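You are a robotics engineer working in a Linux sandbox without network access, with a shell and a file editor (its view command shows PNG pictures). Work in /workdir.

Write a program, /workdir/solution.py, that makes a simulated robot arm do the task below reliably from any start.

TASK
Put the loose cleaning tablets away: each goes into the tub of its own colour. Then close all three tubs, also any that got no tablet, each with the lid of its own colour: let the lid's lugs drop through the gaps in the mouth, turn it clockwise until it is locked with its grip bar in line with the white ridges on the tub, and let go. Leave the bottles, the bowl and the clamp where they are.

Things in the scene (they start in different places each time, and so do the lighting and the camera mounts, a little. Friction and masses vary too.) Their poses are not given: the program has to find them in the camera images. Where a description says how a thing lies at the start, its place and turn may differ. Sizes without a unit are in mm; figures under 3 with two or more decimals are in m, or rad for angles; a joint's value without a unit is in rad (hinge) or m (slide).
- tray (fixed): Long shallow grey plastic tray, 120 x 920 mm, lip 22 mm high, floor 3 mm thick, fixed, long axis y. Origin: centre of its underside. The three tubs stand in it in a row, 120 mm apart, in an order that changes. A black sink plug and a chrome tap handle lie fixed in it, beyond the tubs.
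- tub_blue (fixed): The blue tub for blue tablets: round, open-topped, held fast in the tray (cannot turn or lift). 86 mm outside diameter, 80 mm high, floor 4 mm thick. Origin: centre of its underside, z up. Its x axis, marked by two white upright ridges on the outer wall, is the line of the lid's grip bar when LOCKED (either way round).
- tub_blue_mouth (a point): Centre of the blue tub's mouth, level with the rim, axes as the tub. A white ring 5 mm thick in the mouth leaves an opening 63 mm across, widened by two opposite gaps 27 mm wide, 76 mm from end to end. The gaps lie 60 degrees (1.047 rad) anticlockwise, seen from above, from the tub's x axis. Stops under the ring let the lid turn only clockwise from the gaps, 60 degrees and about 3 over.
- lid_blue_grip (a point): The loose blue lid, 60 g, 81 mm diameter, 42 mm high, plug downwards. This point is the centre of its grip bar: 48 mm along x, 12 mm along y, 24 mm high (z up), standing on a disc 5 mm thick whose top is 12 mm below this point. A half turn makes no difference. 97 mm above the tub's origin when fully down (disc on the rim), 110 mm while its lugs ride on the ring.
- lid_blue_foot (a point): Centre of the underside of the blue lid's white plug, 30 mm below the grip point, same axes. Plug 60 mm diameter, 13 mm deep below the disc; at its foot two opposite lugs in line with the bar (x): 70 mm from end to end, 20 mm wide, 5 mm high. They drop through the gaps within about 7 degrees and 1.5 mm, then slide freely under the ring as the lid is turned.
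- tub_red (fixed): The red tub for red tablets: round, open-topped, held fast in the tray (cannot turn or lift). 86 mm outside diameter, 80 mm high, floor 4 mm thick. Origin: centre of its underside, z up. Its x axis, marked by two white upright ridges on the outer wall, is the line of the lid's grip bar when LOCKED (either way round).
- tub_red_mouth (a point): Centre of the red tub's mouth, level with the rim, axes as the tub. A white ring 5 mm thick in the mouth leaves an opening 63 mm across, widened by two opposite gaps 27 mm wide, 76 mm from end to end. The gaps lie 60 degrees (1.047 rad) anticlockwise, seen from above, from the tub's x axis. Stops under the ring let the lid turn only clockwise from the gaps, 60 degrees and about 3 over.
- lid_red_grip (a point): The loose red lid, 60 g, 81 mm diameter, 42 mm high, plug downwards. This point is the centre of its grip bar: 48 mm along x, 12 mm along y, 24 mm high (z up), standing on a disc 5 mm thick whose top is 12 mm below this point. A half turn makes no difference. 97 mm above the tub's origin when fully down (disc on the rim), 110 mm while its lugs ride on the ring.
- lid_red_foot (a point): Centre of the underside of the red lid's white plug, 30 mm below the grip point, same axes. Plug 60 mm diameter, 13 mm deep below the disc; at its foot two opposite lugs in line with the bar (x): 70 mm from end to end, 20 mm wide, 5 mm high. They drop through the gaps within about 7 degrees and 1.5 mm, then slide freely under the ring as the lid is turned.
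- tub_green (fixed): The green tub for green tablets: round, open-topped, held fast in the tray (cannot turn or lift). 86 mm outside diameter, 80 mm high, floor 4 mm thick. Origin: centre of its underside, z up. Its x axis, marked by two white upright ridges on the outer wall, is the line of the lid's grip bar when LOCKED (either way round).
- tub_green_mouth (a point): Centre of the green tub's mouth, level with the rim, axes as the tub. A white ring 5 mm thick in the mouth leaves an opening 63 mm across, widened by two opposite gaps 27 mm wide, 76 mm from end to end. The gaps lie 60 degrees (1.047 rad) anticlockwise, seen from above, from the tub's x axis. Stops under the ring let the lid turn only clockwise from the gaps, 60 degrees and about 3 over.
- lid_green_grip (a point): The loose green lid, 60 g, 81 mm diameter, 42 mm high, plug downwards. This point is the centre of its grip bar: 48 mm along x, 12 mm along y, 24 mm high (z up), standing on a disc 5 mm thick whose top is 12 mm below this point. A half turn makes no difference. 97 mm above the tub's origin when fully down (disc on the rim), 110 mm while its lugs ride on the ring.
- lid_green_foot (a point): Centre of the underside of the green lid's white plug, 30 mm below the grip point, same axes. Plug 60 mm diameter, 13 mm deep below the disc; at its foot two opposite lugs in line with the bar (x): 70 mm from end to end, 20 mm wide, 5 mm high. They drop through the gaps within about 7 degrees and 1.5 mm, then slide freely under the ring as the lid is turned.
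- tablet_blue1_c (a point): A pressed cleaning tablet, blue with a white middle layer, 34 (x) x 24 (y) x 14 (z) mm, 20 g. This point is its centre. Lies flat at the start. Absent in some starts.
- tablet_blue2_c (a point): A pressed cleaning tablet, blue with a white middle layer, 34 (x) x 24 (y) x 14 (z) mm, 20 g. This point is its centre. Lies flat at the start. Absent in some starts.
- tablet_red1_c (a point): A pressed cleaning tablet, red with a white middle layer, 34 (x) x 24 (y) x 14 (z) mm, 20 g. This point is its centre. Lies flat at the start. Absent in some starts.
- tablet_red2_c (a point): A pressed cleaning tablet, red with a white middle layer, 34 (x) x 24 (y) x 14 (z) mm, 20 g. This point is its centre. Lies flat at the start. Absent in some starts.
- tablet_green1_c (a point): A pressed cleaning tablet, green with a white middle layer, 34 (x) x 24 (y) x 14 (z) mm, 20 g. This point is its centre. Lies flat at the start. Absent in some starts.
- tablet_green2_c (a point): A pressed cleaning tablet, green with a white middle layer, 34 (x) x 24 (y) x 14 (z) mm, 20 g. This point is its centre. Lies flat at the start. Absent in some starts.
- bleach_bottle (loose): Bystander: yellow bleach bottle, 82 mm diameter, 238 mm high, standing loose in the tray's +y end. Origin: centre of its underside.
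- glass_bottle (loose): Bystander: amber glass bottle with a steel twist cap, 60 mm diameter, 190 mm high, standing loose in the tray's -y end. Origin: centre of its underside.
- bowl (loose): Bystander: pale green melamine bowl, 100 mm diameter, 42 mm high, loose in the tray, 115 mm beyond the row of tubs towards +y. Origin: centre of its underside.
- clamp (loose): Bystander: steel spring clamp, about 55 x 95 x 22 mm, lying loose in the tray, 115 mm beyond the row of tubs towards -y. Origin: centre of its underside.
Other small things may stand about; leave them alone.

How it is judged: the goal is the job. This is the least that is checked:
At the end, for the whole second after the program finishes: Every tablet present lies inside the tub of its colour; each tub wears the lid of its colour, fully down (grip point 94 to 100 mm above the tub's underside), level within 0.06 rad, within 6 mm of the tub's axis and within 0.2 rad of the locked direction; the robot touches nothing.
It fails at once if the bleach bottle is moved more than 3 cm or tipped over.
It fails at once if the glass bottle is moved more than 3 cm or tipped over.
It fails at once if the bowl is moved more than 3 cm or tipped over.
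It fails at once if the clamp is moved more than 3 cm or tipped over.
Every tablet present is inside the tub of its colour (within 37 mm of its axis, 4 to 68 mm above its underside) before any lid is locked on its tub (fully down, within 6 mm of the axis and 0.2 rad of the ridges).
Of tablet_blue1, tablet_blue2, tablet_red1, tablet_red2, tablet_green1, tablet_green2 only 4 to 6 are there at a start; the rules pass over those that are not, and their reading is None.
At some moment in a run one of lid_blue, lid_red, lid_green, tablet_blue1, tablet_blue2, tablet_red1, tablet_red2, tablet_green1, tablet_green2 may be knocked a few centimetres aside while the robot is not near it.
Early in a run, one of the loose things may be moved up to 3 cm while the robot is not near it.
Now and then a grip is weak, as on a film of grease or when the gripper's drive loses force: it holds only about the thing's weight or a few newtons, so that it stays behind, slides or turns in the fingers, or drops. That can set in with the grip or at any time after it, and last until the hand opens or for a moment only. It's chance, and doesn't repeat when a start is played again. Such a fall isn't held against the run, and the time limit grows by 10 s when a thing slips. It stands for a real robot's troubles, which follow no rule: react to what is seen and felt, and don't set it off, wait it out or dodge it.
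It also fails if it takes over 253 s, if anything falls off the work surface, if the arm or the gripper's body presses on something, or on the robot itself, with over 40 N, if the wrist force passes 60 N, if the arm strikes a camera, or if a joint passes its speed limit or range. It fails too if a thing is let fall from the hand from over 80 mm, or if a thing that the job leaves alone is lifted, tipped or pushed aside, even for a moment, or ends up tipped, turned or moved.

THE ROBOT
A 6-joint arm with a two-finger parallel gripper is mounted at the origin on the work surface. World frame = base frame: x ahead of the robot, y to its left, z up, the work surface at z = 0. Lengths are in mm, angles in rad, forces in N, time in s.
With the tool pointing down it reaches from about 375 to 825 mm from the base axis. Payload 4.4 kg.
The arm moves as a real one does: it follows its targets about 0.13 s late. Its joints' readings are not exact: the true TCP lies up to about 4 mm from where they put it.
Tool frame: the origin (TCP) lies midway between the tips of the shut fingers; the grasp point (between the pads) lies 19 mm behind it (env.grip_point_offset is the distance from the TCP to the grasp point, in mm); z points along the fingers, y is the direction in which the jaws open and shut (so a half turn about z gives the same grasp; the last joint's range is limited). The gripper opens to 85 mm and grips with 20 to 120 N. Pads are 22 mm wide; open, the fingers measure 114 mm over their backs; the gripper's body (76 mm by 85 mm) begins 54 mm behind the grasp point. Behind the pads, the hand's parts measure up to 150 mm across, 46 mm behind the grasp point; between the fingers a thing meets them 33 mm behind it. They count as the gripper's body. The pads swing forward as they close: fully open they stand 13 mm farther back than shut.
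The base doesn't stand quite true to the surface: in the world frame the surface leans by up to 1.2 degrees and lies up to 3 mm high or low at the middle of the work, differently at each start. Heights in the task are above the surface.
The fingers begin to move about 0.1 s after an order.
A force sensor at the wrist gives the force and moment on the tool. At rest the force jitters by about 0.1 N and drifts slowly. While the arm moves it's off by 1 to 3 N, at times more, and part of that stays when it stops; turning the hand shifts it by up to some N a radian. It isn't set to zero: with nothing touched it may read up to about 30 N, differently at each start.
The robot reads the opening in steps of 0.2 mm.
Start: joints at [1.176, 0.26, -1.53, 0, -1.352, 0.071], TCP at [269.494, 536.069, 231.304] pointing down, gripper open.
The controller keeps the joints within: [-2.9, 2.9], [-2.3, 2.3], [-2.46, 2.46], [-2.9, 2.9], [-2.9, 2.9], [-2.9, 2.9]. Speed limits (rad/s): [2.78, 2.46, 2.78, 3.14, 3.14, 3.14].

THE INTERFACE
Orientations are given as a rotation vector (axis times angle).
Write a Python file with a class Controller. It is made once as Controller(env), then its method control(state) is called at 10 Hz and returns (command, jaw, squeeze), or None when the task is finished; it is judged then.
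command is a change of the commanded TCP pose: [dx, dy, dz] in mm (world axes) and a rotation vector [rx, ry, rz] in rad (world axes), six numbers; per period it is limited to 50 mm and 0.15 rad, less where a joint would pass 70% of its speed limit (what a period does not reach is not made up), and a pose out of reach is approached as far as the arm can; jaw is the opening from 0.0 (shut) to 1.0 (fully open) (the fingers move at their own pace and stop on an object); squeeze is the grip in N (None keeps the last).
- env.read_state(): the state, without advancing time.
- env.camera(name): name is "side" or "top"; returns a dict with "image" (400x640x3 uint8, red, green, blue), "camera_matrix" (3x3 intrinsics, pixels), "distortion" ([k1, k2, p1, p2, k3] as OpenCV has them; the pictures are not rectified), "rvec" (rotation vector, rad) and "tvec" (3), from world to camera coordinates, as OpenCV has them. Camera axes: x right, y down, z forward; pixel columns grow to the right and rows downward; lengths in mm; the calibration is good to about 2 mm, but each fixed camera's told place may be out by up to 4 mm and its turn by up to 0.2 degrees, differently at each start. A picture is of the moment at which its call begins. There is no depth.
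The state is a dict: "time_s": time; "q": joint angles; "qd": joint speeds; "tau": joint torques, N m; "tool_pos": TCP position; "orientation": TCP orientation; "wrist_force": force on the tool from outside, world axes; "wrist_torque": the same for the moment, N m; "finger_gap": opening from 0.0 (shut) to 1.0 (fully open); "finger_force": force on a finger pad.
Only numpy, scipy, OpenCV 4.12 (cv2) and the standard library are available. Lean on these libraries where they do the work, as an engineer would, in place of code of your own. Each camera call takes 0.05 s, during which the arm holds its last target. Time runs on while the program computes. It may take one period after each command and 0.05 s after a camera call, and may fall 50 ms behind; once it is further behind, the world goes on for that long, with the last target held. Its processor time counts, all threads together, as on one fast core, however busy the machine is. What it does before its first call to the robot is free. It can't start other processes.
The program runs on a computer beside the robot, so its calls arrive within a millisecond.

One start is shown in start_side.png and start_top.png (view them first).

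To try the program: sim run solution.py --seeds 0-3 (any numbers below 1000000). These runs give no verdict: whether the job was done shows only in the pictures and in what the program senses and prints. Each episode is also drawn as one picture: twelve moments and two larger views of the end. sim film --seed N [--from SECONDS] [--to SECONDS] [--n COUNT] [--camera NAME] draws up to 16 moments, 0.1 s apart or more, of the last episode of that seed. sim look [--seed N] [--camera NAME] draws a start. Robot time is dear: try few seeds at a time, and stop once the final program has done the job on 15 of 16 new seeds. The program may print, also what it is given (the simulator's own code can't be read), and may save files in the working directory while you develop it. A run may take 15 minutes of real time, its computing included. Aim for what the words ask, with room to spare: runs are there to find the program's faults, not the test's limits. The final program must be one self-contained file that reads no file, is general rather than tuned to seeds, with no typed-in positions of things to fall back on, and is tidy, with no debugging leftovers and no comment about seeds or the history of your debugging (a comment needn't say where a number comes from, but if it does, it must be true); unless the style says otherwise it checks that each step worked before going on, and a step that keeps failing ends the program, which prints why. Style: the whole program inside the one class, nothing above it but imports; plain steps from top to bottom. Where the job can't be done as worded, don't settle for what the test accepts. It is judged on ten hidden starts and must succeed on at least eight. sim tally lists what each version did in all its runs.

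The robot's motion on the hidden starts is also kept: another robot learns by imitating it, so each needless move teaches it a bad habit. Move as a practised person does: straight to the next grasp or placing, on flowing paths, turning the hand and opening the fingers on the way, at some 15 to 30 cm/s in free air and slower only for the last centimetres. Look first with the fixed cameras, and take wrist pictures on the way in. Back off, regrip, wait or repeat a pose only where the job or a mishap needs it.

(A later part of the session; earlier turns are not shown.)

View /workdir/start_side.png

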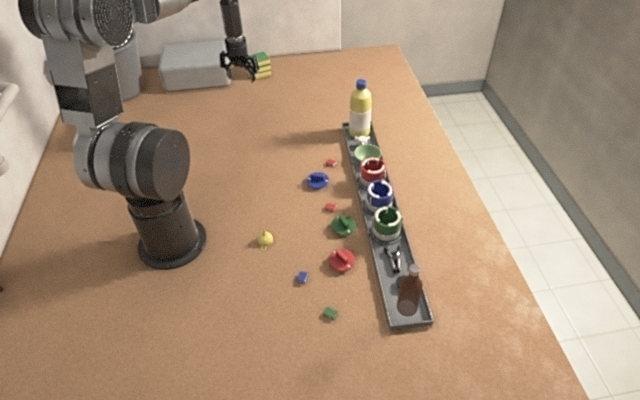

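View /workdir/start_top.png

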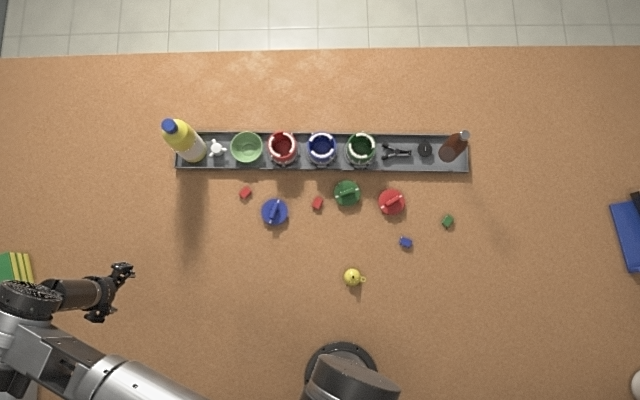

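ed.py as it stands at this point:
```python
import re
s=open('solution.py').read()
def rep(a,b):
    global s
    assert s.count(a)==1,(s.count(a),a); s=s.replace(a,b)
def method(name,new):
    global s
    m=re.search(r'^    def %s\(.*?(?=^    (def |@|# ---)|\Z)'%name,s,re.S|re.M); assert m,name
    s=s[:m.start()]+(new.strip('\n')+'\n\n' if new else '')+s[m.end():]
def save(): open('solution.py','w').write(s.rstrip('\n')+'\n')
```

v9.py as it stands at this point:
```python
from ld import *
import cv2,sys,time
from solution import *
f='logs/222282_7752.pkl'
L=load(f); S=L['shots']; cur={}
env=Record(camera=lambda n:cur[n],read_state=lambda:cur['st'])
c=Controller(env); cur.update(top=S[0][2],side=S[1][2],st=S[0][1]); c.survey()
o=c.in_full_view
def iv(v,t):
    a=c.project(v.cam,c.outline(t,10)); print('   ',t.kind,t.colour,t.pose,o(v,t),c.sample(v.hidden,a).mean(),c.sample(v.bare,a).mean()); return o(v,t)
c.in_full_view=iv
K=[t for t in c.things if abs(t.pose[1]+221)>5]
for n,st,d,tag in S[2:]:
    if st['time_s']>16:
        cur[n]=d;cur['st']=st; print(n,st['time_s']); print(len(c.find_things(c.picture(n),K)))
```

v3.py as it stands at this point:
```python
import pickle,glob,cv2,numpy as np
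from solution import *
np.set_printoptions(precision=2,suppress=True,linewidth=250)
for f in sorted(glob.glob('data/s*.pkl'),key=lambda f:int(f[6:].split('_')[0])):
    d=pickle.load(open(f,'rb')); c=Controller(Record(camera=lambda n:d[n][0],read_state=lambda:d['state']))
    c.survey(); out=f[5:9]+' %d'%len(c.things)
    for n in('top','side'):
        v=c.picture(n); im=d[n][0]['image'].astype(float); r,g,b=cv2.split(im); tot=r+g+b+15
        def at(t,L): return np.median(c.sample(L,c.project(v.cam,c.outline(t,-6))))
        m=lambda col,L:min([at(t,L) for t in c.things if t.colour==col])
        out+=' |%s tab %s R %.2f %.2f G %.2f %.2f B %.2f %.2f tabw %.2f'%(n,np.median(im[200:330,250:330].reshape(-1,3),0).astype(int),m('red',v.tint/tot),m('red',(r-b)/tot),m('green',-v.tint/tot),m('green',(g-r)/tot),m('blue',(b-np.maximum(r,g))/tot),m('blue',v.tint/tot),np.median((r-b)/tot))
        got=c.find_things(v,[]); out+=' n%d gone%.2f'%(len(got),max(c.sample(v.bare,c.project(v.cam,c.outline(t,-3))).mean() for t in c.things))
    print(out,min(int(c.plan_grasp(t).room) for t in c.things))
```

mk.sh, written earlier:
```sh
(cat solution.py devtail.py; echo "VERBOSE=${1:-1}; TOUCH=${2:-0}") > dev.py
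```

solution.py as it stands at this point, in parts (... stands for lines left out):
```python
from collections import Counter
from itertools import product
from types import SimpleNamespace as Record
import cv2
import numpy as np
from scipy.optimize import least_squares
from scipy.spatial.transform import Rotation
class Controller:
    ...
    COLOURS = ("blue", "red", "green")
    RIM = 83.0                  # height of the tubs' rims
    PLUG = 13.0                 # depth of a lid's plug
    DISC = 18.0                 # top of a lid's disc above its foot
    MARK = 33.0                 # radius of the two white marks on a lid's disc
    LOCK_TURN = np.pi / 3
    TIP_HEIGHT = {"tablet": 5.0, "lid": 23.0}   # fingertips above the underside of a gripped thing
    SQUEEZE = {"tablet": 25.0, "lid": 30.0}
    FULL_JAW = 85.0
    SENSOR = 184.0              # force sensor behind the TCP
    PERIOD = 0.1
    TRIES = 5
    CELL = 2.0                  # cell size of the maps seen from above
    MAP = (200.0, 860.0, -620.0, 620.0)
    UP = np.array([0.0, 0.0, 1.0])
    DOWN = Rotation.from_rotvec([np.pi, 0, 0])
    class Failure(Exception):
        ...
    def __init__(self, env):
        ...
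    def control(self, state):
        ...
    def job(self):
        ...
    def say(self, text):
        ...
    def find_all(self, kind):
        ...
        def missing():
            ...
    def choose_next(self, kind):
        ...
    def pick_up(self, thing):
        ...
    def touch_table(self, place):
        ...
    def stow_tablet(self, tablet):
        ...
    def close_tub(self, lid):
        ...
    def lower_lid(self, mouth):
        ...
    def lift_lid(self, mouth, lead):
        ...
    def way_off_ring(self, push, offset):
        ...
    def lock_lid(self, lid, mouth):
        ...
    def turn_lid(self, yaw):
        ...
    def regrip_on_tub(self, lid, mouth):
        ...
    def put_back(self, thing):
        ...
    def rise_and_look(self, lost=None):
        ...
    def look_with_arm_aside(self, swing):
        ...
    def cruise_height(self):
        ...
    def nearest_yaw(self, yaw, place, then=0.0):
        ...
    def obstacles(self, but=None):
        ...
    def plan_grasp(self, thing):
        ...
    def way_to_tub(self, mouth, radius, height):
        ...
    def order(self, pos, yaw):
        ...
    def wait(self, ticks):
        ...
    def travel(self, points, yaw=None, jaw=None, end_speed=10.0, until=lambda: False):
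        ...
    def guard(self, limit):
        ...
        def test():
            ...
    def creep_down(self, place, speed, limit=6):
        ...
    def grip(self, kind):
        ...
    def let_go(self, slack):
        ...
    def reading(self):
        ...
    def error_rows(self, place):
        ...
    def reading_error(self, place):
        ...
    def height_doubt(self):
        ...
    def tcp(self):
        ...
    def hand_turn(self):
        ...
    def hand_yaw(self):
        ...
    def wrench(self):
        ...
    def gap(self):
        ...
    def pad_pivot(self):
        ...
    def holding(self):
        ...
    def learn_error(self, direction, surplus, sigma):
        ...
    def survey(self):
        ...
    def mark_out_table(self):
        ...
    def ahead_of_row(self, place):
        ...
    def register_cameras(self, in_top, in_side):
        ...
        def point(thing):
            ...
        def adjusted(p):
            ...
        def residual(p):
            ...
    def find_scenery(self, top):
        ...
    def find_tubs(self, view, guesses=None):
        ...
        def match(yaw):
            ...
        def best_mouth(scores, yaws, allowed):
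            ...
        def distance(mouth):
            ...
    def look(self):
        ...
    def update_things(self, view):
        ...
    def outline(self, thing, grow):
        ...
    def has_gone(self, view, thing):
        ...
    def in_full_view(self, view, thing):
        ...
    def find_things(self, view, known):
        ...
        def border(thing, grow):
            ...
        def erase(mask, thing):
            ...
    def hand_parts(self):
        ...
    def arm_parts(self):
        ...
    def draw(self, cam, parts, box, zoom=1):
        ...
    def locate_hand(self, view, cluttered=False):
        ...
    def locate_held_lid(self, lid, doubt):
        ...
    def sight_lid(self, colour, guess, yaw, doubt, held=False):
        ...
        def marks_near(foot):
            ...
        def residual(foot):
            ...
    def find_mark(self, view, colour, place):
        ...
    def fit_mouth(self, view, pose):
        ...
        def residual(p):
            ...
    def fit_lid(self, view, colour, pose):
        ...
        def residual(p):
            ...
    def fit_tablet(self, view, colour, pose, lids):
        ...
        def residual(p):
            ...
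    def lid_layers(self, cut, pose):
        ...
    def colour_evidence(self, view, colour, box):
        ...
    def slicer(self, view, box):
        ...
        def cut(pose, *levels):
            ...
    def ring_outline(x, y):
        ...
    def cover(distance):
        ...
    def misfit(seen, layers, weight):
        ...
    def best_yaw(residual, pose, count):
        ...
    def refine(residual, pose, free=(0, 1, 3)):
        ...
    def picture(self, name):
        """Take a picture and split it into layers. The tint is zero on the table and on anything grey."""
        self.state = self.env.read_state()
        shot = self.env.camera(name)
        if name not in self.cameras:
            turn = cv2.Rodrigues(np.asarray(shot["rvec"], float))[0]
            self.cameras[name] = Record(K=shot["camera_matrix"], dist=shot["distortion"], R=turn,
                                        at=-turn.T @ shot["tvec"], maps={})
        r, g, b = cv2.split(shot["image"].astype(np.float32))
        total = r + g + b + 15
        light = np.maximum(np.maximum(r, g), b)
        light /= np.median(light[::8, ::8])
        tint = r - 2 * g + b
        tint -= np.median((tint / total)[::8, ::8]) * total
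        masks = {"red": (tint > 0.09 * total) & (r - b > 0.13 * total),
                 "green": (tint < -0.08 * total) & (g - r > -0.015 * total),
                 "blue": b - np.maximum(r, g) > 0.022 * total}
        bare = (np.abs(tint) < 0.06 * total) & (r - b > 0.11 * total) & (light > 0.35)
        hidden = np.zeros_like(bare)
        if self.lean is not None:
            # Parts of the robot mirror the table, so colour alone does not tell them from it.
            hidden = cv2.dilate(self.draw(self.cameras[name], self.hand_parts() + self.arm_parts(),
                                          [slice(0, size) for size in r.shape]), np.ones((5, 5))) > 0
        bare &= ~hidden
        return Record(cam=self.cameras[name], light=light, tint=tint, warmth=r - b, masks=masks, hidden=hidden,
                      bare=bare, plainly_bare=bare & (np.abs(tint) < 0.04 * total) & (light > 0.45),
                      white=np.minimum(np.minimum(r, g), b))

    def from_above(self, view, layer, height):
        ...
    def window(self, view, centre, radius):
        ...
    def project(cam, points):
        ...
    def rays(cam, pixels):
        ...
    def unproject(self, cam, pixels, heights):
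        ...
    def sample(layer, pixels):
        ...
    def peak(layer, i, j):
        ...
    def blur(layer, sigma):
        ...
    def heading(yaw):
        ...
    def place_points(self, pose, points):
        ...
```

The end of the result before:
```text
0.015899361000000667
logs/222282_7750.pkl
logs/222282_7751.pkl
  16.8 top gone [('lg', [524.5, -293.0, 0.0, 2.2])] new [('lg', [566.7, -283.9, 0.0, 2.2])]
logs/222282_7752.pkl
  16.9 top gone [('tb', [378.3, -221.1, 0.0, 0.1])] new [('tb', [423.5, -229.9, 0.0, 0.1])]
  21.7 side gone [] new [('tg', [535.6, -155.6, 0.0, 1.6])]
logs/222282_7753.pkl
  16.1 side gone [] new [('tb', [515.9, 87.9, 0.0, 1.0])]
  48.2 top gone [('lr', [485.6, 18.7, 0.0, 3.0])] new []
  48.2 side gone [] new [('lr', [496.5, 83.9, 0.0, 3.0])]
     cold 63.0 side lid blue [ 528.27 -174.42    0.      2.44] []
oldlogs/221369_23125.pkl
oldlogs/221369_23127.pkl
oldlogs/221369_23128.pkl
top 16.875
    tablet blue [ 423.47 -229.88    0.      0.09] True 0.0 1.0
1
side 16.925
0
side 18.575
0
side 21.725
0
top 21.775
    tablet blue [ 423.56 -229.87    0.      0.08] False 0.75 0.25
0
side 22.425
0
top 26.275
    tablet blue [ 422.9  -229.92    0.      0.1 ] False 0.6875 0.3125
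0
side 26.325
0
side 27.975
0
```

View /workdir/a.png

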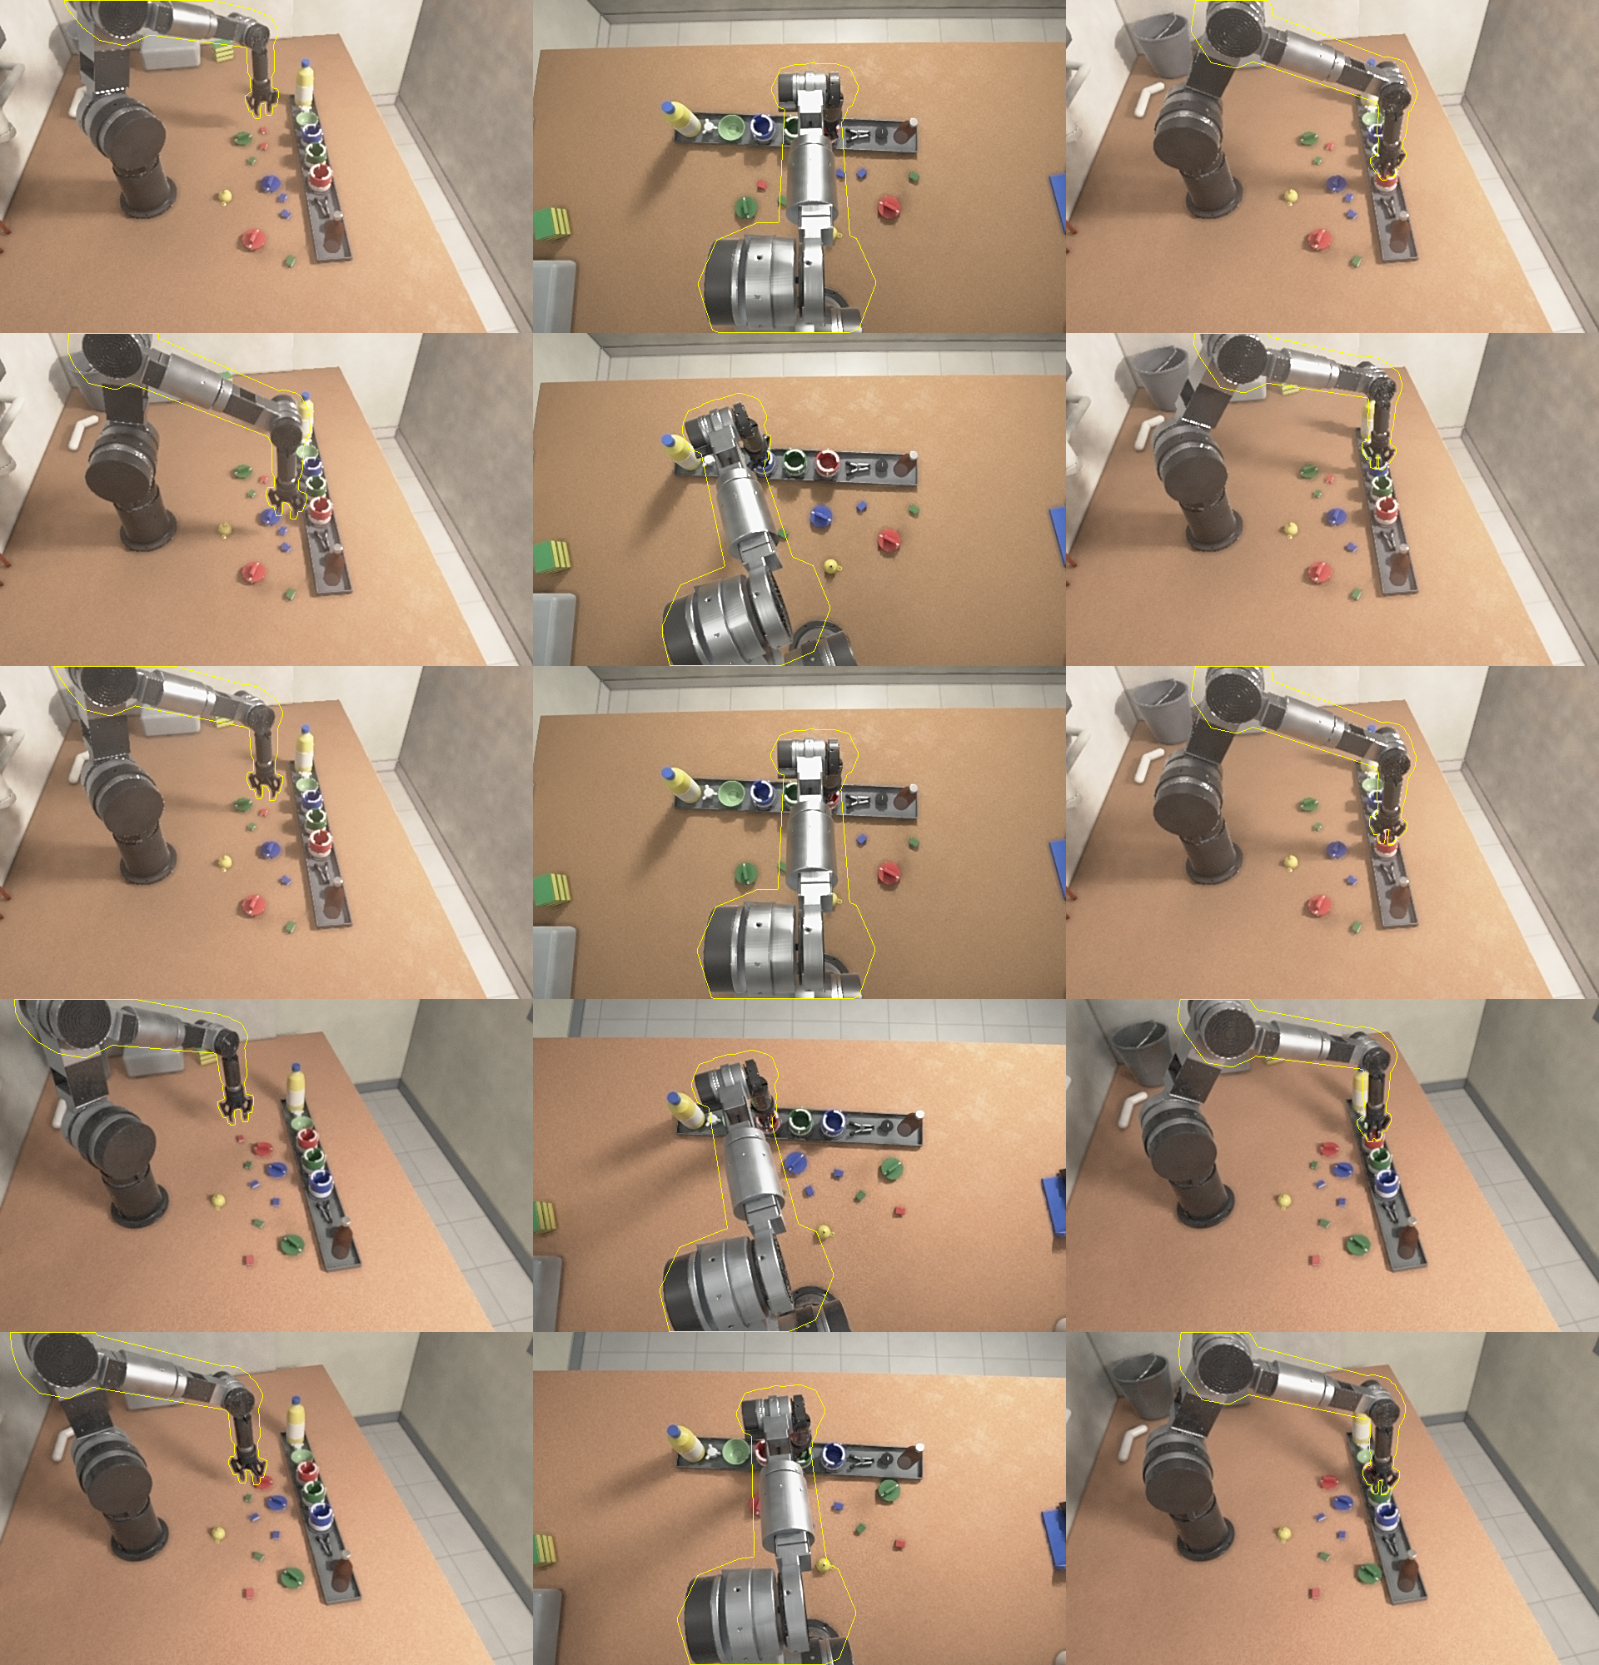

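```bash
cd /workdir && cat > e10.py <<'E'
from ed import *
rep('''b - np.maximum(r, g) > 0.022 * total}''','''(b - g > 0.035 * total) & (b - r > -0.02 * total)}''')
save()
E
python3 e10.py; python3 v9.py; python3 v6.py;  python3 v3.py | awk '{print $1,$2,$18,$19,$(NF-2),$(NF-1)}' | xargs -n 30
cat > inject.py <<'E'

Dev = Controller
class Controller(Dev):
    n = Counter(); drop = 0; armed = None
    def grip(s, kind):
        yield from Dev.grip(s, kind); s.n[kind] += 1
        s.armed = {('tablet', 1): 45, ('tablet', 3): 66, ('lid', 1): 50, ('lid', 3): 78}.get((kind, s.n[kind]))
        if (kind, s.n[kind]) == ('lid', 5): s.armed = 'tub'
    def control(s, st):
        r = Dev.control(s, st)
        if r and s.armed:
            z = s.tcp()[2]; near = min(np.linalg.norm(m[:2] - s.tcp()[:2]) for m in s.tubs.values())
            if (near < 9 and z < 132) if s.armed == 'tub' else z > s.armed - 25:
                s.drop = 3; s.armed = None; s.open = s.gap() + 8; s.note('INJECT', s.tcp())
        if r and s.drop:
            s.drop -= 1; r = (r[0], s.open / 85, r[2])
        return r
E
sh mk.sh 1 0; cat dev.py inject.py > inj.py; mv logs/* oldlogs/; sim run inj.py --seeds 14-15
```

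```text
top 16.875
    tablet blue [ 423.52 -229.82    0.      0.09] True 0.0 1.0
1
side 16.925
    tablet blue [ 423.75 -229.81    0.      0.08] True 0.0 1.0
1
side 18.575
    tablet blue [ 423.58 -229.5     0.      0.08] True 0.0 0.96875
1
side 21.725
    tablet blue [ 423.51 -229.8     0.      0.11] True 0.0 0.96875
1
top 21.775
    tablet blue [ 423.61 -229.81    0.      0.08] False 0.84375 0.15625
0
side 22.425
    tablet blue [ 423.78 -229.5     0.      0.11] True 0.0 0.96875
1
top 26.275
    tablet blue [ 422.95 -229.86    0.      0.1 ] False 0.6875 0.3125
0
side 26.325
0
side 27.975
    tablet blue [ 423.81 -229.78    0.      0.07] True 0.0 0.96875
1
logs/222282_7750.pkl
logs/222282_7751.pkl
  16.8 top gone [('lg', [524.5, -293.0, 0.0, 2.2])] new [('lg', [566.7, -283.9, 0.0, 2.2])]
     cold 22.9 side lid blue [539.1   56.57   0.     2.23] [('lid', array([543.26,  61.03]))]
logs/222282_7752.pkl
  16.9 top gone [('tb', [378.4, -221.0, 0.0, 0.1])] new [('tb', [423.5, -229.8, 0.0, 0.1])]
     cold 16.9 side tablet blue [497.68 -19.83   0.     0.01] [('lid', array([498.27, -47.75]))]
     cold 16.9 side tablet blue [506.33 -65.54   0.     0.59] [('lid', array([498.27, -47.75]))]
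  21.7 side gone [] new [('tg', [535.6, -155.5, 0.0, 1.6])]
logs/222282_7753.pkl
  16.1 side gone [] new [('tb', [515.8, 87.8, 0.0, 1.0])]
  48.2 top gone [('lr', [485.6, 18.7, 0.0, 3.0])] new []
  48.2 side gone [] new [('lr', [496.5, 83.9, 0.0, 3.0])]
     cold 63.0 side lid blue [ 528.28 -174.43    0.      2.44] []
oldlogs/221369_23125.pkl
oldlogs/221369_23127.pkl
oldlogs/221369_23128.pkl
s0_8 7 0.16 n7 n7 gone0.03 s1_8 7 0.15 n7 n7 gone0.00 s2_8 8 0.16 n8 n8 gone0.06 s3_8 8 0.15 n8 n8 gone0.00 s4_2 7 0.16 n7 n7 gone0.03
s5_2 9 0.15 n9 n9 gone0.12 s6_2 8 0.15 n8 n8 gone0.06 s7_2 7 0.15 n7 n7 gone0.00 s8_1 8 0.17 n8 n8 gone0.03 s9_1 9 0.16 n9 n9 gone0.34
s10_ 8 0.16 n8 n8 gone0.00 s11_ 8 0.15 n8 n8 gone0.12 s12_ 8 0.16 n8 n8 gone0.06 s13_ 9 0.16 n9 n9 gone0.06 s14_ 9 0.14 n9 n9 gone0.00
s15_ 8 0.15 n8 n8 gone0.06 s16_ 7 0.16 n7 n7 gone0.03 s17_ 8 0.15 n8 n8 gone0.00 s18_ 9 0.16 n9 n9 gone0.09 s19_ 7 0.16 n7 n7 gone0.06
s20_ 7 0.16 n7 n7 gone0.00 s21_ 7 0.15 n7 n7 gone0.09 s22_ 8 0.16 n8 n8 gone0.03 s23_ 7 0.15 n7 n7 gone0.03 s24_ 9 0.17 n9 n9 gone0.06
s25_ 8 0.15 n8 n8 gone0.03 s26_ 7 0.15 n7 n7 gone0.00 s27_ 9 0.14 n9 n9 gone0.03 s28_ 7 0.15 n7 n7 gone0.00 s29_ 8 0.16 n8 n8 gone0.03
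s30_ 8 0.15 n8 n8 gone0.03 s31_ 7 0.15 n7 n7 gone0.03 s32_ 8 0.15 n8 n8 gone0.03 s33_ 9 0.15 n9 n9 gone0.00 s34_ 8 0.15 n8 n8 gone0.06
s35_ 8 0.16 n8 n8 gone0.12 s36_ 8 0.15 n8 n8 gone0.06 s37_ 7 0.15 n7 n7 gone0.03 s38_ 8 0.15 n8 n8 gone0.03 s39_ 8 0.17 n8 n8 gone0.00
seed 14: ran (128.0 s, 0.65 s of it while the program computed)
  peaks (forces smoothed over 0.04 s; joint_speed as a share of its limit): {'wrist_N': 47.94, 'joint_speed': 0.51}
  printed:
    logs/223128_20909.pkl
    0.1 hand [272.01 533.39 239.1 ] [-0.94 -4.02] e [-1.09  3.23  0.95]
    0.1 hand [272.01 533.39 239.1 ] [-0.57  1.08] e [-1.38  3.43 -0.  ]
    0.1 survey [('lb', [415.0, -316.0]), ('tb', [466.0, -146.0]), ('tb', [532.0, -233.0]), ('lr', [450.0, 52.0]), ('tr', [445.0, -39.0]), ('tr', [468.0, 353.0]), ('lg', [480.0, 194.0]), ('tg', [392.0, 149.0]), ('tg', [507.0, 94.0])]
    0.1 pick tablet red [468.14 352.87   0.     0.37] room 12 open 48
    2.4 hand [465.8  356.87 102.35] [ 1.05 -2.44] e [0.12 3.26 0.94]
    5.6 touch [-1.44] [ 0.25  4.29 -0.41]
    5.9 grip tablet 23.0 28 [468.6  354.55   6.12] [0.46 1.68 1.12]
    6.4 INJECT [465.38 350.94  29.78]
    7.8 s: the red tablet slipped out of the fingers
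    10.6 gone [] new [('tr', [464.7, 342.0, 0.0, 0.3])]
    10.6 pick tablet red [464.65 341.98   0.     0.3 ] room 12 open 48
    12.2 hand [459.18 338.28  84.77] [ 0.49 -1.59] e [ 0.53  4.83 -0.39]
    13.5 grip tablet 23.0 28 [464.97 342.29   5.74] [0.32 0.32 0.74]
    16.8 pick tablet green [507.23  94.28   0.     2.12] room 12 open 58
    18.2 hand [516.84  95.66  98.09] [-0.53  0.55] e [ 1.6   3.69 -0.24]
    19.6 grip tablet 33.0 27 [506.87  94.84   4.97] [-0.36  0.55 -0.03]
    20.1 INJECT [503.5   91.99  43.62]
    21.4 s: the green tablet slipped out of the fingers
    24.1 gone [] new [('tg', [537.8, 78.6, 0.0, 1.9])]
    24.1 pick tablet green [392.25 149.42   0.     1.33] room 12 open 48
    25.6 hand [393.07 152.67  93.98] [-0.51  1.73] e [ 0.81  3.51 -0.56]
    26.9 grip tablet 23.0 28 [392.57 149.46   5.65] [0.32 0.04 0.65]
    30.6 pick tablet green [537.76  78.57   0.     1.93] room 7 open 48
    32.0 hand [544.27  72.85  94.74] [-0.33  1.42] e [ 1.34  2.63 -0.42]
    33.4 grip tablet 23.0 27 [537.72  78.66   5.24] [-0.03  0.09  0.24]
    36.6 pick tablet blue [ 466.35 -145.73    0.      0.3 ] room 12 open 48
    38.5 hand [ 477.9  -144.91   99.55] [ 0.14 -1.85] e [ 1.8   2.02 -0.41]
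    39.9 grip tablet 23.0 28 [ 466.35 -145.25    5.33] [0.   0.49 0.33]
    41.8 s: the blue tablet slipped out of the fingers
    41.8 pick tablet blue [ 466.35 -145.73    0.      0.3 ] room 12 open 48
    42.4 hand [ 470.13 -147.01   93.53] [-0.59 -1.43] e [ 1.66  2.46 -0.29]
    43.7 grip tablet 23.0 28 [ 466.47 -145.04    5.4 ] [0.11 0.7  0.4 ]
    47.1 pick tablet red [445.32 -39.12   0.     0.47] room 12 open 48
    48.7 hand [457.93 -38.31 100.19] [-0.65 -0.22] e [ 1.32  2.97 -0.3 ]
    50.0 grip tablet 23.0 28 [445.41 -38.85   5.48] [0.08 0.27 0.48]
    53.5 pick tablet blue [ 531.77 -232.62    0.      0.76] room 12 open 48
    55.9 hand [ 535.46 -231.38   97.24] [-0.26  1.76] e [ 1.59  1.8  -0.28]
    57.2 grip tablet 23.0 27 [ 531.86 -232.56    5.61] [0.09 0.05 0.61]
    60.8 pick lid red [449.89  51.53   0.     2.8 ] room 12 open 36
    62.4 hand [467.57  47.51 108.5 ] [-0.59 -2.38] e [ 1.04  3.29 -0.27]
    63.8 grip lid 11.2 34 [449.63  51.76  22.97] [-0.26  0.23 -0.03]
    64.0 INJECT [447.5   51.22  26.04]
    65.2 gone [] new [('lr', [440.3, 44.4, 0.0, 2.8])]
    65.3 s: the red lid slipped out of the fingers
    65.3 pick lid red [440.25  44.45   0.     2.84] room 12 open 36
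    66.0 hand [447.35  45.96 108.1 ] [-0.84 -1.71] e [ 0.92  3.43 -0.21]
    67.4 grip lid 11.2 34 [440.16  45.09  23.34] [-0.1   0.64  0.34]
    69.2 sight red 3-1 [ 2.32 -9.06 32.92] vs tcp [  0.32  -1.94 -23.59] yaw 0.472 e [ 1.22  3.77 -0.22]
    72.1 lowered at ring [0.11 0.45 0.18] F [ 0.26 -0.03 -0.12] nudge [0. 0.]
    72.2 sight red 1-1 [ -0.53   0.05 -11.74] vs tcp [ -0.17  -2.5  -23.79] yaw 0.478 e [ 1.19  3.8  -0.23]
    73.7 sight red 3--1 [ -0.28   1.44 -12.42] vs tcp [  0.29  -1.03 -24.26] yaw -0.57 e [ 1.19  3.8  -0.23]
    74.0 pick lid green [479.63 194.19   0.     1.34] room 12 open 36
    75.6 hand [491.83 189.75 119.99] [-0.01  0.93] e [ 0.66  3.87 -0.29]
    77.0 grip lid 11.2 34 [479.57 194.23  23.08] [-0.06  0.04  0.08]
    77.5 INJECT [476.66 191.64  62.1 ]
    79.2 gone [] new [('lg', [494.5, 198.3, 0.0, 1.7])]
    79.2 s: the green lid slipped out of the fingers
    79.2 pick lid green [494.51 198.31   0.     1.65] room 12 open 36
    80.2 hand [499.32 195.11 117.89] [0.18 1.21] e [ 0.67  3.74 -0.32]
    81.5 grip lid 11.2 34 [494.66 198.63  23.57] [0.16 0.33 0.57]
    84.5 sight green 1-1 [ 0.68 -0.99 34.75] vs tcp [ -0.37  -3.09 -22.54] yaw 1.081 e [ 1.63  2.72 -0.21]
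    87.4 lowered at ring [0.16 0.04 0.36] F [-0.33  0.54  0.69] nudge [0. 0.]
    87.5 sight green 1-1 [  0.63   0.39 -12.02] vs tcp [  0.19  -2.89 -23.06] yaw 1.081 e [ 1.62  2.72 -0.21]
    89.0 sight green 33-1 [ -1.09   0.94 -12.69] vs tcp [ -1.04  -2.32 -22.38] yaw 0.034 e [ 1.62  2.72 -0.21]
    89.3 pick lid blue [ 415.02 -316.12    0.      2.03] room 12 open 36
    91.4 hand [ 420.33 -317.    117.91] [-0.6   2.07] e [0.89 0.8  0.04]
    92.8 grip lid 11.2 34 [ 415.11 -315.8    23.42] [0.09 0.33 0.42]
    95.9 sight blue 111 [ 1.82 -2.88 32.22] vs tcp [  0.6   -2.79 -25.23] yaw 1.398 e [ 1.44  3.01 -0.11]
    96.3 INJECT [651.68  56.79 129.83]
    97.0 lowered at ring [-0.36 -0.23  6.6 ] F [-25.64   3.38  38.46] nudge [0. 0.]
    97.0 sight blue 121 [ 1.89 -0.07 -2.6 ] vs tcp [  3.24  -2.99 -34.19] yaw 1.396 e [ 1.43  3.03 -0.11]
    97.0 s: the blue lid caught on the ring
    98.0 sight blue 1-1 [ 4.44  0.22 20.95] vs tcp [  4.18  -2.88 -33.58] yaw 1.397 e [ 1.44  3.03 -0.11]
    100.0 lowered at ring [ 0.18 -0.07  0.54] F [ 1.49 -1.43 10.27] nudge [-0.38  0.14]
    100.0 sight blue 121 [-0.33 -0.61 -1.06] vs tcp [  3.38  -3.7  -33.3 ] yaw 1.395 e [ 1.43  3.03 -0.11]
    100.0 s: the blue lid caught on the ring
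    100.9 sight blue 131 [ 1.27 -0.67 16.45] vs tcp [  3.53  -3.76 -32.35] yaw 1.397 e [ 1.43  3.03 -0.11]
    102.5 lowered at ring [ 0.06 -0.66  0.29] F [-5.87 -1.99 12.54] nudge [ 0.97 -0.52]
    102.6 sight blue 121 [ 0.73 -0.83  0.12] vs tcp [  3.16  -3.43 -32.5 ] yaw 1.393 e [ 1.43  3.03 -0.11]
    102.6 s: the blue lid caught on the ring
    103.5 sight blue 131 [ 3.42 -1.24 19.44] vs tcp [  3.67  -3.95 -32.28] yaw 1.396 e [ 1.44  3.03 -0.11]
    105.3 lowered at ring [0.22 0.38 0.64] F [ 0.9  -1.96  7.56] nudge [-0.25  0.35]
    105.4 sight blue 131 [-0.16  1.63 -2.57] vs tcp [  3.29  -3.1  -33.63] yaw 1.395 e [ 1.42  3.04 -0.11]
    105.4 s: the blue lid caught on the ring
    106.1 sight blue 131 [ 0.64  0.57 16.74] vs tcp [  3.66  -3.98 -32.84] yaw 1.396 e [ 1.43  3.04 -0.11]
    107.8 lowered at ring [ 0.23 -0.89  0.56] F [-0.53 -1.4   5.32] nudge [ 0.26 -0.63]
    107.8 sight blue 131 [ 0.16 -0.77  0.4 ] vs tcp [  3.21  -3.8  -32.3 ] yaw 1.393 e [ 1.43  3.03 -0.11]
    107.8 s: the blue lid caught on the ring
    115.5 gone [] new [('lb', [411.7, -317.8, 0.0, 2.0])]
    115.5 s: the blue lid did not go into its tub
    115.5 pick lid blue [ 411.72 -317.81    0.      2.03] room 12 open 36
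    116.2 hand [ 413.08 -318.64  104.88] [-0.48  1.22] e [0.67 0.38 0.07]
    117.5 grip lid 11.2 34 [ 411.85 -317.65   23.61] [0.13 0.16 0.61]
    120.7 sight blue 121 [ 2.07 -6.39 33.48] vs tcp [  0.33  -3.22 -24.48] yaw 1.398 e [ 1.46  2.94 -0.01]
    123.5 lowered at ring [0.14 0.35 0.06] F [-0.42  0.18  0.14] nudge [0. 0.]
    123.5 sight blue 121 [ -0.09  -0.12 -11.37] vs tcp [  0.11  -3.47 -24.39] yaw 1.395 e [ 1.45  2.98 -0.02]
    125.0 sight blue 1-1 [ -0.46   0.2  -13.13] vs tcp [ -0.8   -3.18 -23.94] yaw 0.348 e [ 1.45  2.98 -0.02]
    126.6 s: done: the tablets are put away and the three lids are locked
seed 15: ran (87.72 s, 0.42 s of it while the program computed)
  peaks (forces smoothed over 0.04 s; joint_speed as a share of its limit): {'wrist_N': 50.03, 'joint_speed': 0.52}
  printed:
    logs/223127_20910.pkl
    0.1 hand [270.62 538.48 226.83] [ 0.91 -2.69] e [0.8  2.52 0.63]
    0.1 hand [270.62 538.48 226.83] [ 0.03 -0.51] e [0.82 2.42 1.07]
    0.1 survey [('lb', [521.0, 204.0]), ('tb', [529.0, 75.0]), ('tb', [478.0, -42.0]), ('lr', [433.0, 101.0]), ('tr', [467.0, -319.0]), ('lg', [492.0, -199.0]), ('tg', [357.0, 250.0])]
    0.1 pick tablet green [356.97 250.49   0.     0.75] room 12 open 48
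    2.2 hand [357.71 258.51 100.45] [-0.69 -3.23] e [0.65 2.44 2.11]
    5.7 touch [-0.77] [0.68 2.99 1.38]
    6.0 grip tablet 23.0 28 [357.93 251.24   6.19] [0.95 0.75 1.19]
    6.5 INJECT [353.04 247.45  29.59]
    8.1 s: the green tablet slipped out of the fingers
    10.6 gone [] new [('tg', [357.0, 248.0, 0.0, 0.8])]
    10.7 pick tablet green [357.03 248.04   0.     0.78] room 12 open 48
    12.0 hand [356.43 251.    94.68] [-0.34 -2.55] e [0.54 3.92 1.42]
    13.4 grip tablet 23.0 28 [357.43 248.09   5.66] [0.4  0.05 0.66]
    16.9 pick tablet blue [528.74  75.43   0.     2.56] room 12 open 48
    18.7 hand [537.41  76.32  93.21] [ 1.15 -1.58] e [1.39 4.46 1.75]
    20.0 grip tablet 23.0 28 [528.56  75.42   5.03] [-0.19 -0.02  0.03]
    20.6 INJECT [524.06  75.11  42.3 ]
    21.8 s: the blue tablet slipped out of the fingers
    24.7 gone [] new [('tb', [527.5, 51.7, 0.0, 2.4])]
    24.7 pick tablet blue [527.47  51.74   0.     2.37] room 12 open 48
    26.5 hand [518.61  50.41  90.24] [-0.88  0.05] e [1.07 4.52 1.75]
    27.9 grip tablet 13.2 31 [527.69  52.04   5.6 ] [0.22 0.3  0.6 ]
    30.8 pick tablet blue [477.94 -41.72   0.     2.8 ] room 12 open 48
    32.4 gone [('tb', [477.9, -41.7, 0.0, 2.8])] new [('tb', [543.8, -79.4, 0.0, 2.7])]
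    32.6 s: the blue tablet or a thing near it had been moved
    32.6 pick tablet blue [543.83 -79.37   0.     2.66] room 9 open 48
    33.7 hand [540.09 -81.66  96.42] [-0.19  0.31] e [1.07 4.43 1.85]
    35.0 grip tablet 23.0 28 [544.03 -78.96   5.6 ] [0.2  0.41 0.6 ]
    38.3 pick tablet red [ 466.84 -318.62    0.      0.02] room 12 open 48
    40.8 hand [ 468.23 -320.14   92.19] [-0.28  0.44] e [0.82 4.   1.97]
    42.2 grip tablet 22.8 28 [ 467.01 -318.34    5.58] [0.16 0.28 0.58]
    45.8 pick lid green [ 491.77 -198.56    0.      2.23] room 12 open 36
    47.4 hand [ 502.03 -194.96  104.18] [-0.05 -0.08] e [0.93 4.16 1.92]
    48.7 grip lid 11.2 34 [ 491.63 -198.43   23.15] [-0.14  0.13  0.15]
    49.0 INJECT [ 490.01 -197.81   25.47]
    50.4 gone [] new [('lg', [480.5, -198.7, 0.0, 2.2])]
    50.5 s: the green lid slipped out of the fingers
    50.5 pick lid green [ 480.52 -198.68    0.      2.23] room 12 open 36
    51.2 hand [ 486.13 -199.79  105.54] [-0.62  0.53] e [0.78 4.04 1.9 ]
    52.6 grip lid 11.2 34 [ 480.51 -198.68   23.4 ] [-0.01  0.    0.4 ]
    55.7 sight green 2-2 [ 1.93 -8.53 32.66] vs tcp [  0.08  -8.75 -24.62] yaw 1.515 e [1.09 4.21 1.83]
    58.6 lowered at ring [0.17 0.33 0.03] F [-0.32 -0.06  0.11] nudge [0. 0.]
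    58.6 sight green 1-1 [  0.52  -0.2  -11.05] vs tcp [  0.32  -8.77 -24.21] yaw 1.51 e [1.09 4.2  1.82]
    60.1 sight green 11 [  0.58   0.21 -10.9 ] vs tcp [ -3.09  -6.54 -23.1 ] yaw 0.463 e [1.09 4.2  1.83]
    60.5 pick lid blue [521.13 204.31   0.     0.04] room 12 open 36
    61.9 hand [530.09 199.98 114.37] [ 2.63 -1.05] e [1.55 4.25 1.81]
    63.2 grip lid 11.2 34 [521.03 204.57  23.11] [-0.11  0.26  0.11]
    63.8 INJECT [517.1  203.22  64.57]
    64.8 gone [] new [('lb', [557.3, 201.4, 0.0, 0.3])]
    64.9 s: the blue lid slipped out of the fingers
    64.9 pick lid blue [557.28 201.42   0.     0.33] room 12 open 36
    65.9 hand [559.9  198.27 111.28] [ 1.19 -0.48] e [1.94 4.24 1.95]
    67.3 grip lid 11.2 34 [557.22 201.96  23.38] [-0.06  0.54  0.38]
    69.1 sight blue 1-1 [-0.81  2.4  35.15] vs tcp [ -1.29  -3.81 -22.14] yaw 0.779 e [2.16 4.23 2.23]
    72.0 lowered at ring [0.14 0.27 0.37] F [-0.11  0.28 -0.16] nudge [0. 0.]
    72.0 sight blue 1-1 [  1.3   -0.26 -12.66] vs tcp [ -0.05  -4.16 -23.29] yaw 0.776 e [2.16 4.22 2.23]
    73.5 sight blue -3-2 [  0.83  -1.25 -11.62] vs tcp [ -0.6   -4.75 -22.25] yaw -0.27 e [2.16 4.22 2.23]
    73.9 pick lid red [433.4  101.5    0.     2.85] room 12 open 36
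    75.6 hand [443.66  96.82 114.25] [ 0.58 -1.26] e [1.33 4.38 1.77]
    76.9 grip lid 11.2 34 [433.72 101.32  23.56] [ 0.33 -0.17  0.56]
    79.3 sight red 1-4 [-1.69  1.31 34.06] vs tcp [ -1.74  -6.35 -22.63] yaw 1.465 e [1.93 4.3  2.31]
    79.6 INJECT [651.72 -29.57 131.36]
    80.2 lowered at ring [ 0.06 -2.02  8.7 ] F [ 0.24 -0.17 -0.08] nudge [0. 0.]
    80.8 sight red 1-3 [ -2.92   0.96 -13.39] vs tcp [ -4.88  -5.08 -43.93] yaw 1.46 e [1.93 4.3  2.31]
    83.0 grip lid 11.3 30 [646.71 -32.92  93.05] [1.49 0.27 0.44]
    83.2 lowered at ring [ -2.92   0.96 -13.39] F [-1.56 -1.41 -6.86] nudge [0. 0.]
    83.3 sight red 1-- [ -2.19   0.75 -13.36] vs tcp [ -0.79  -0.47 -23.47] yaw 1.46 e [1.91 4.29 2.31]
    84.8 sight red 1-1 [  1.49  -2.61 -13.03] vs tcp [  3.92  -4.05 -23.06] yaw 0.413 e [1.91 4.29 2.3 ]
    86.3 s: done: the tablets are put away and the three lids are locked
seed 14 drawn, picture: /workdir/pics/film_54_14.png
seed 15 drawn, picture: /workdir/pics/film_54_15.png
2 run
```

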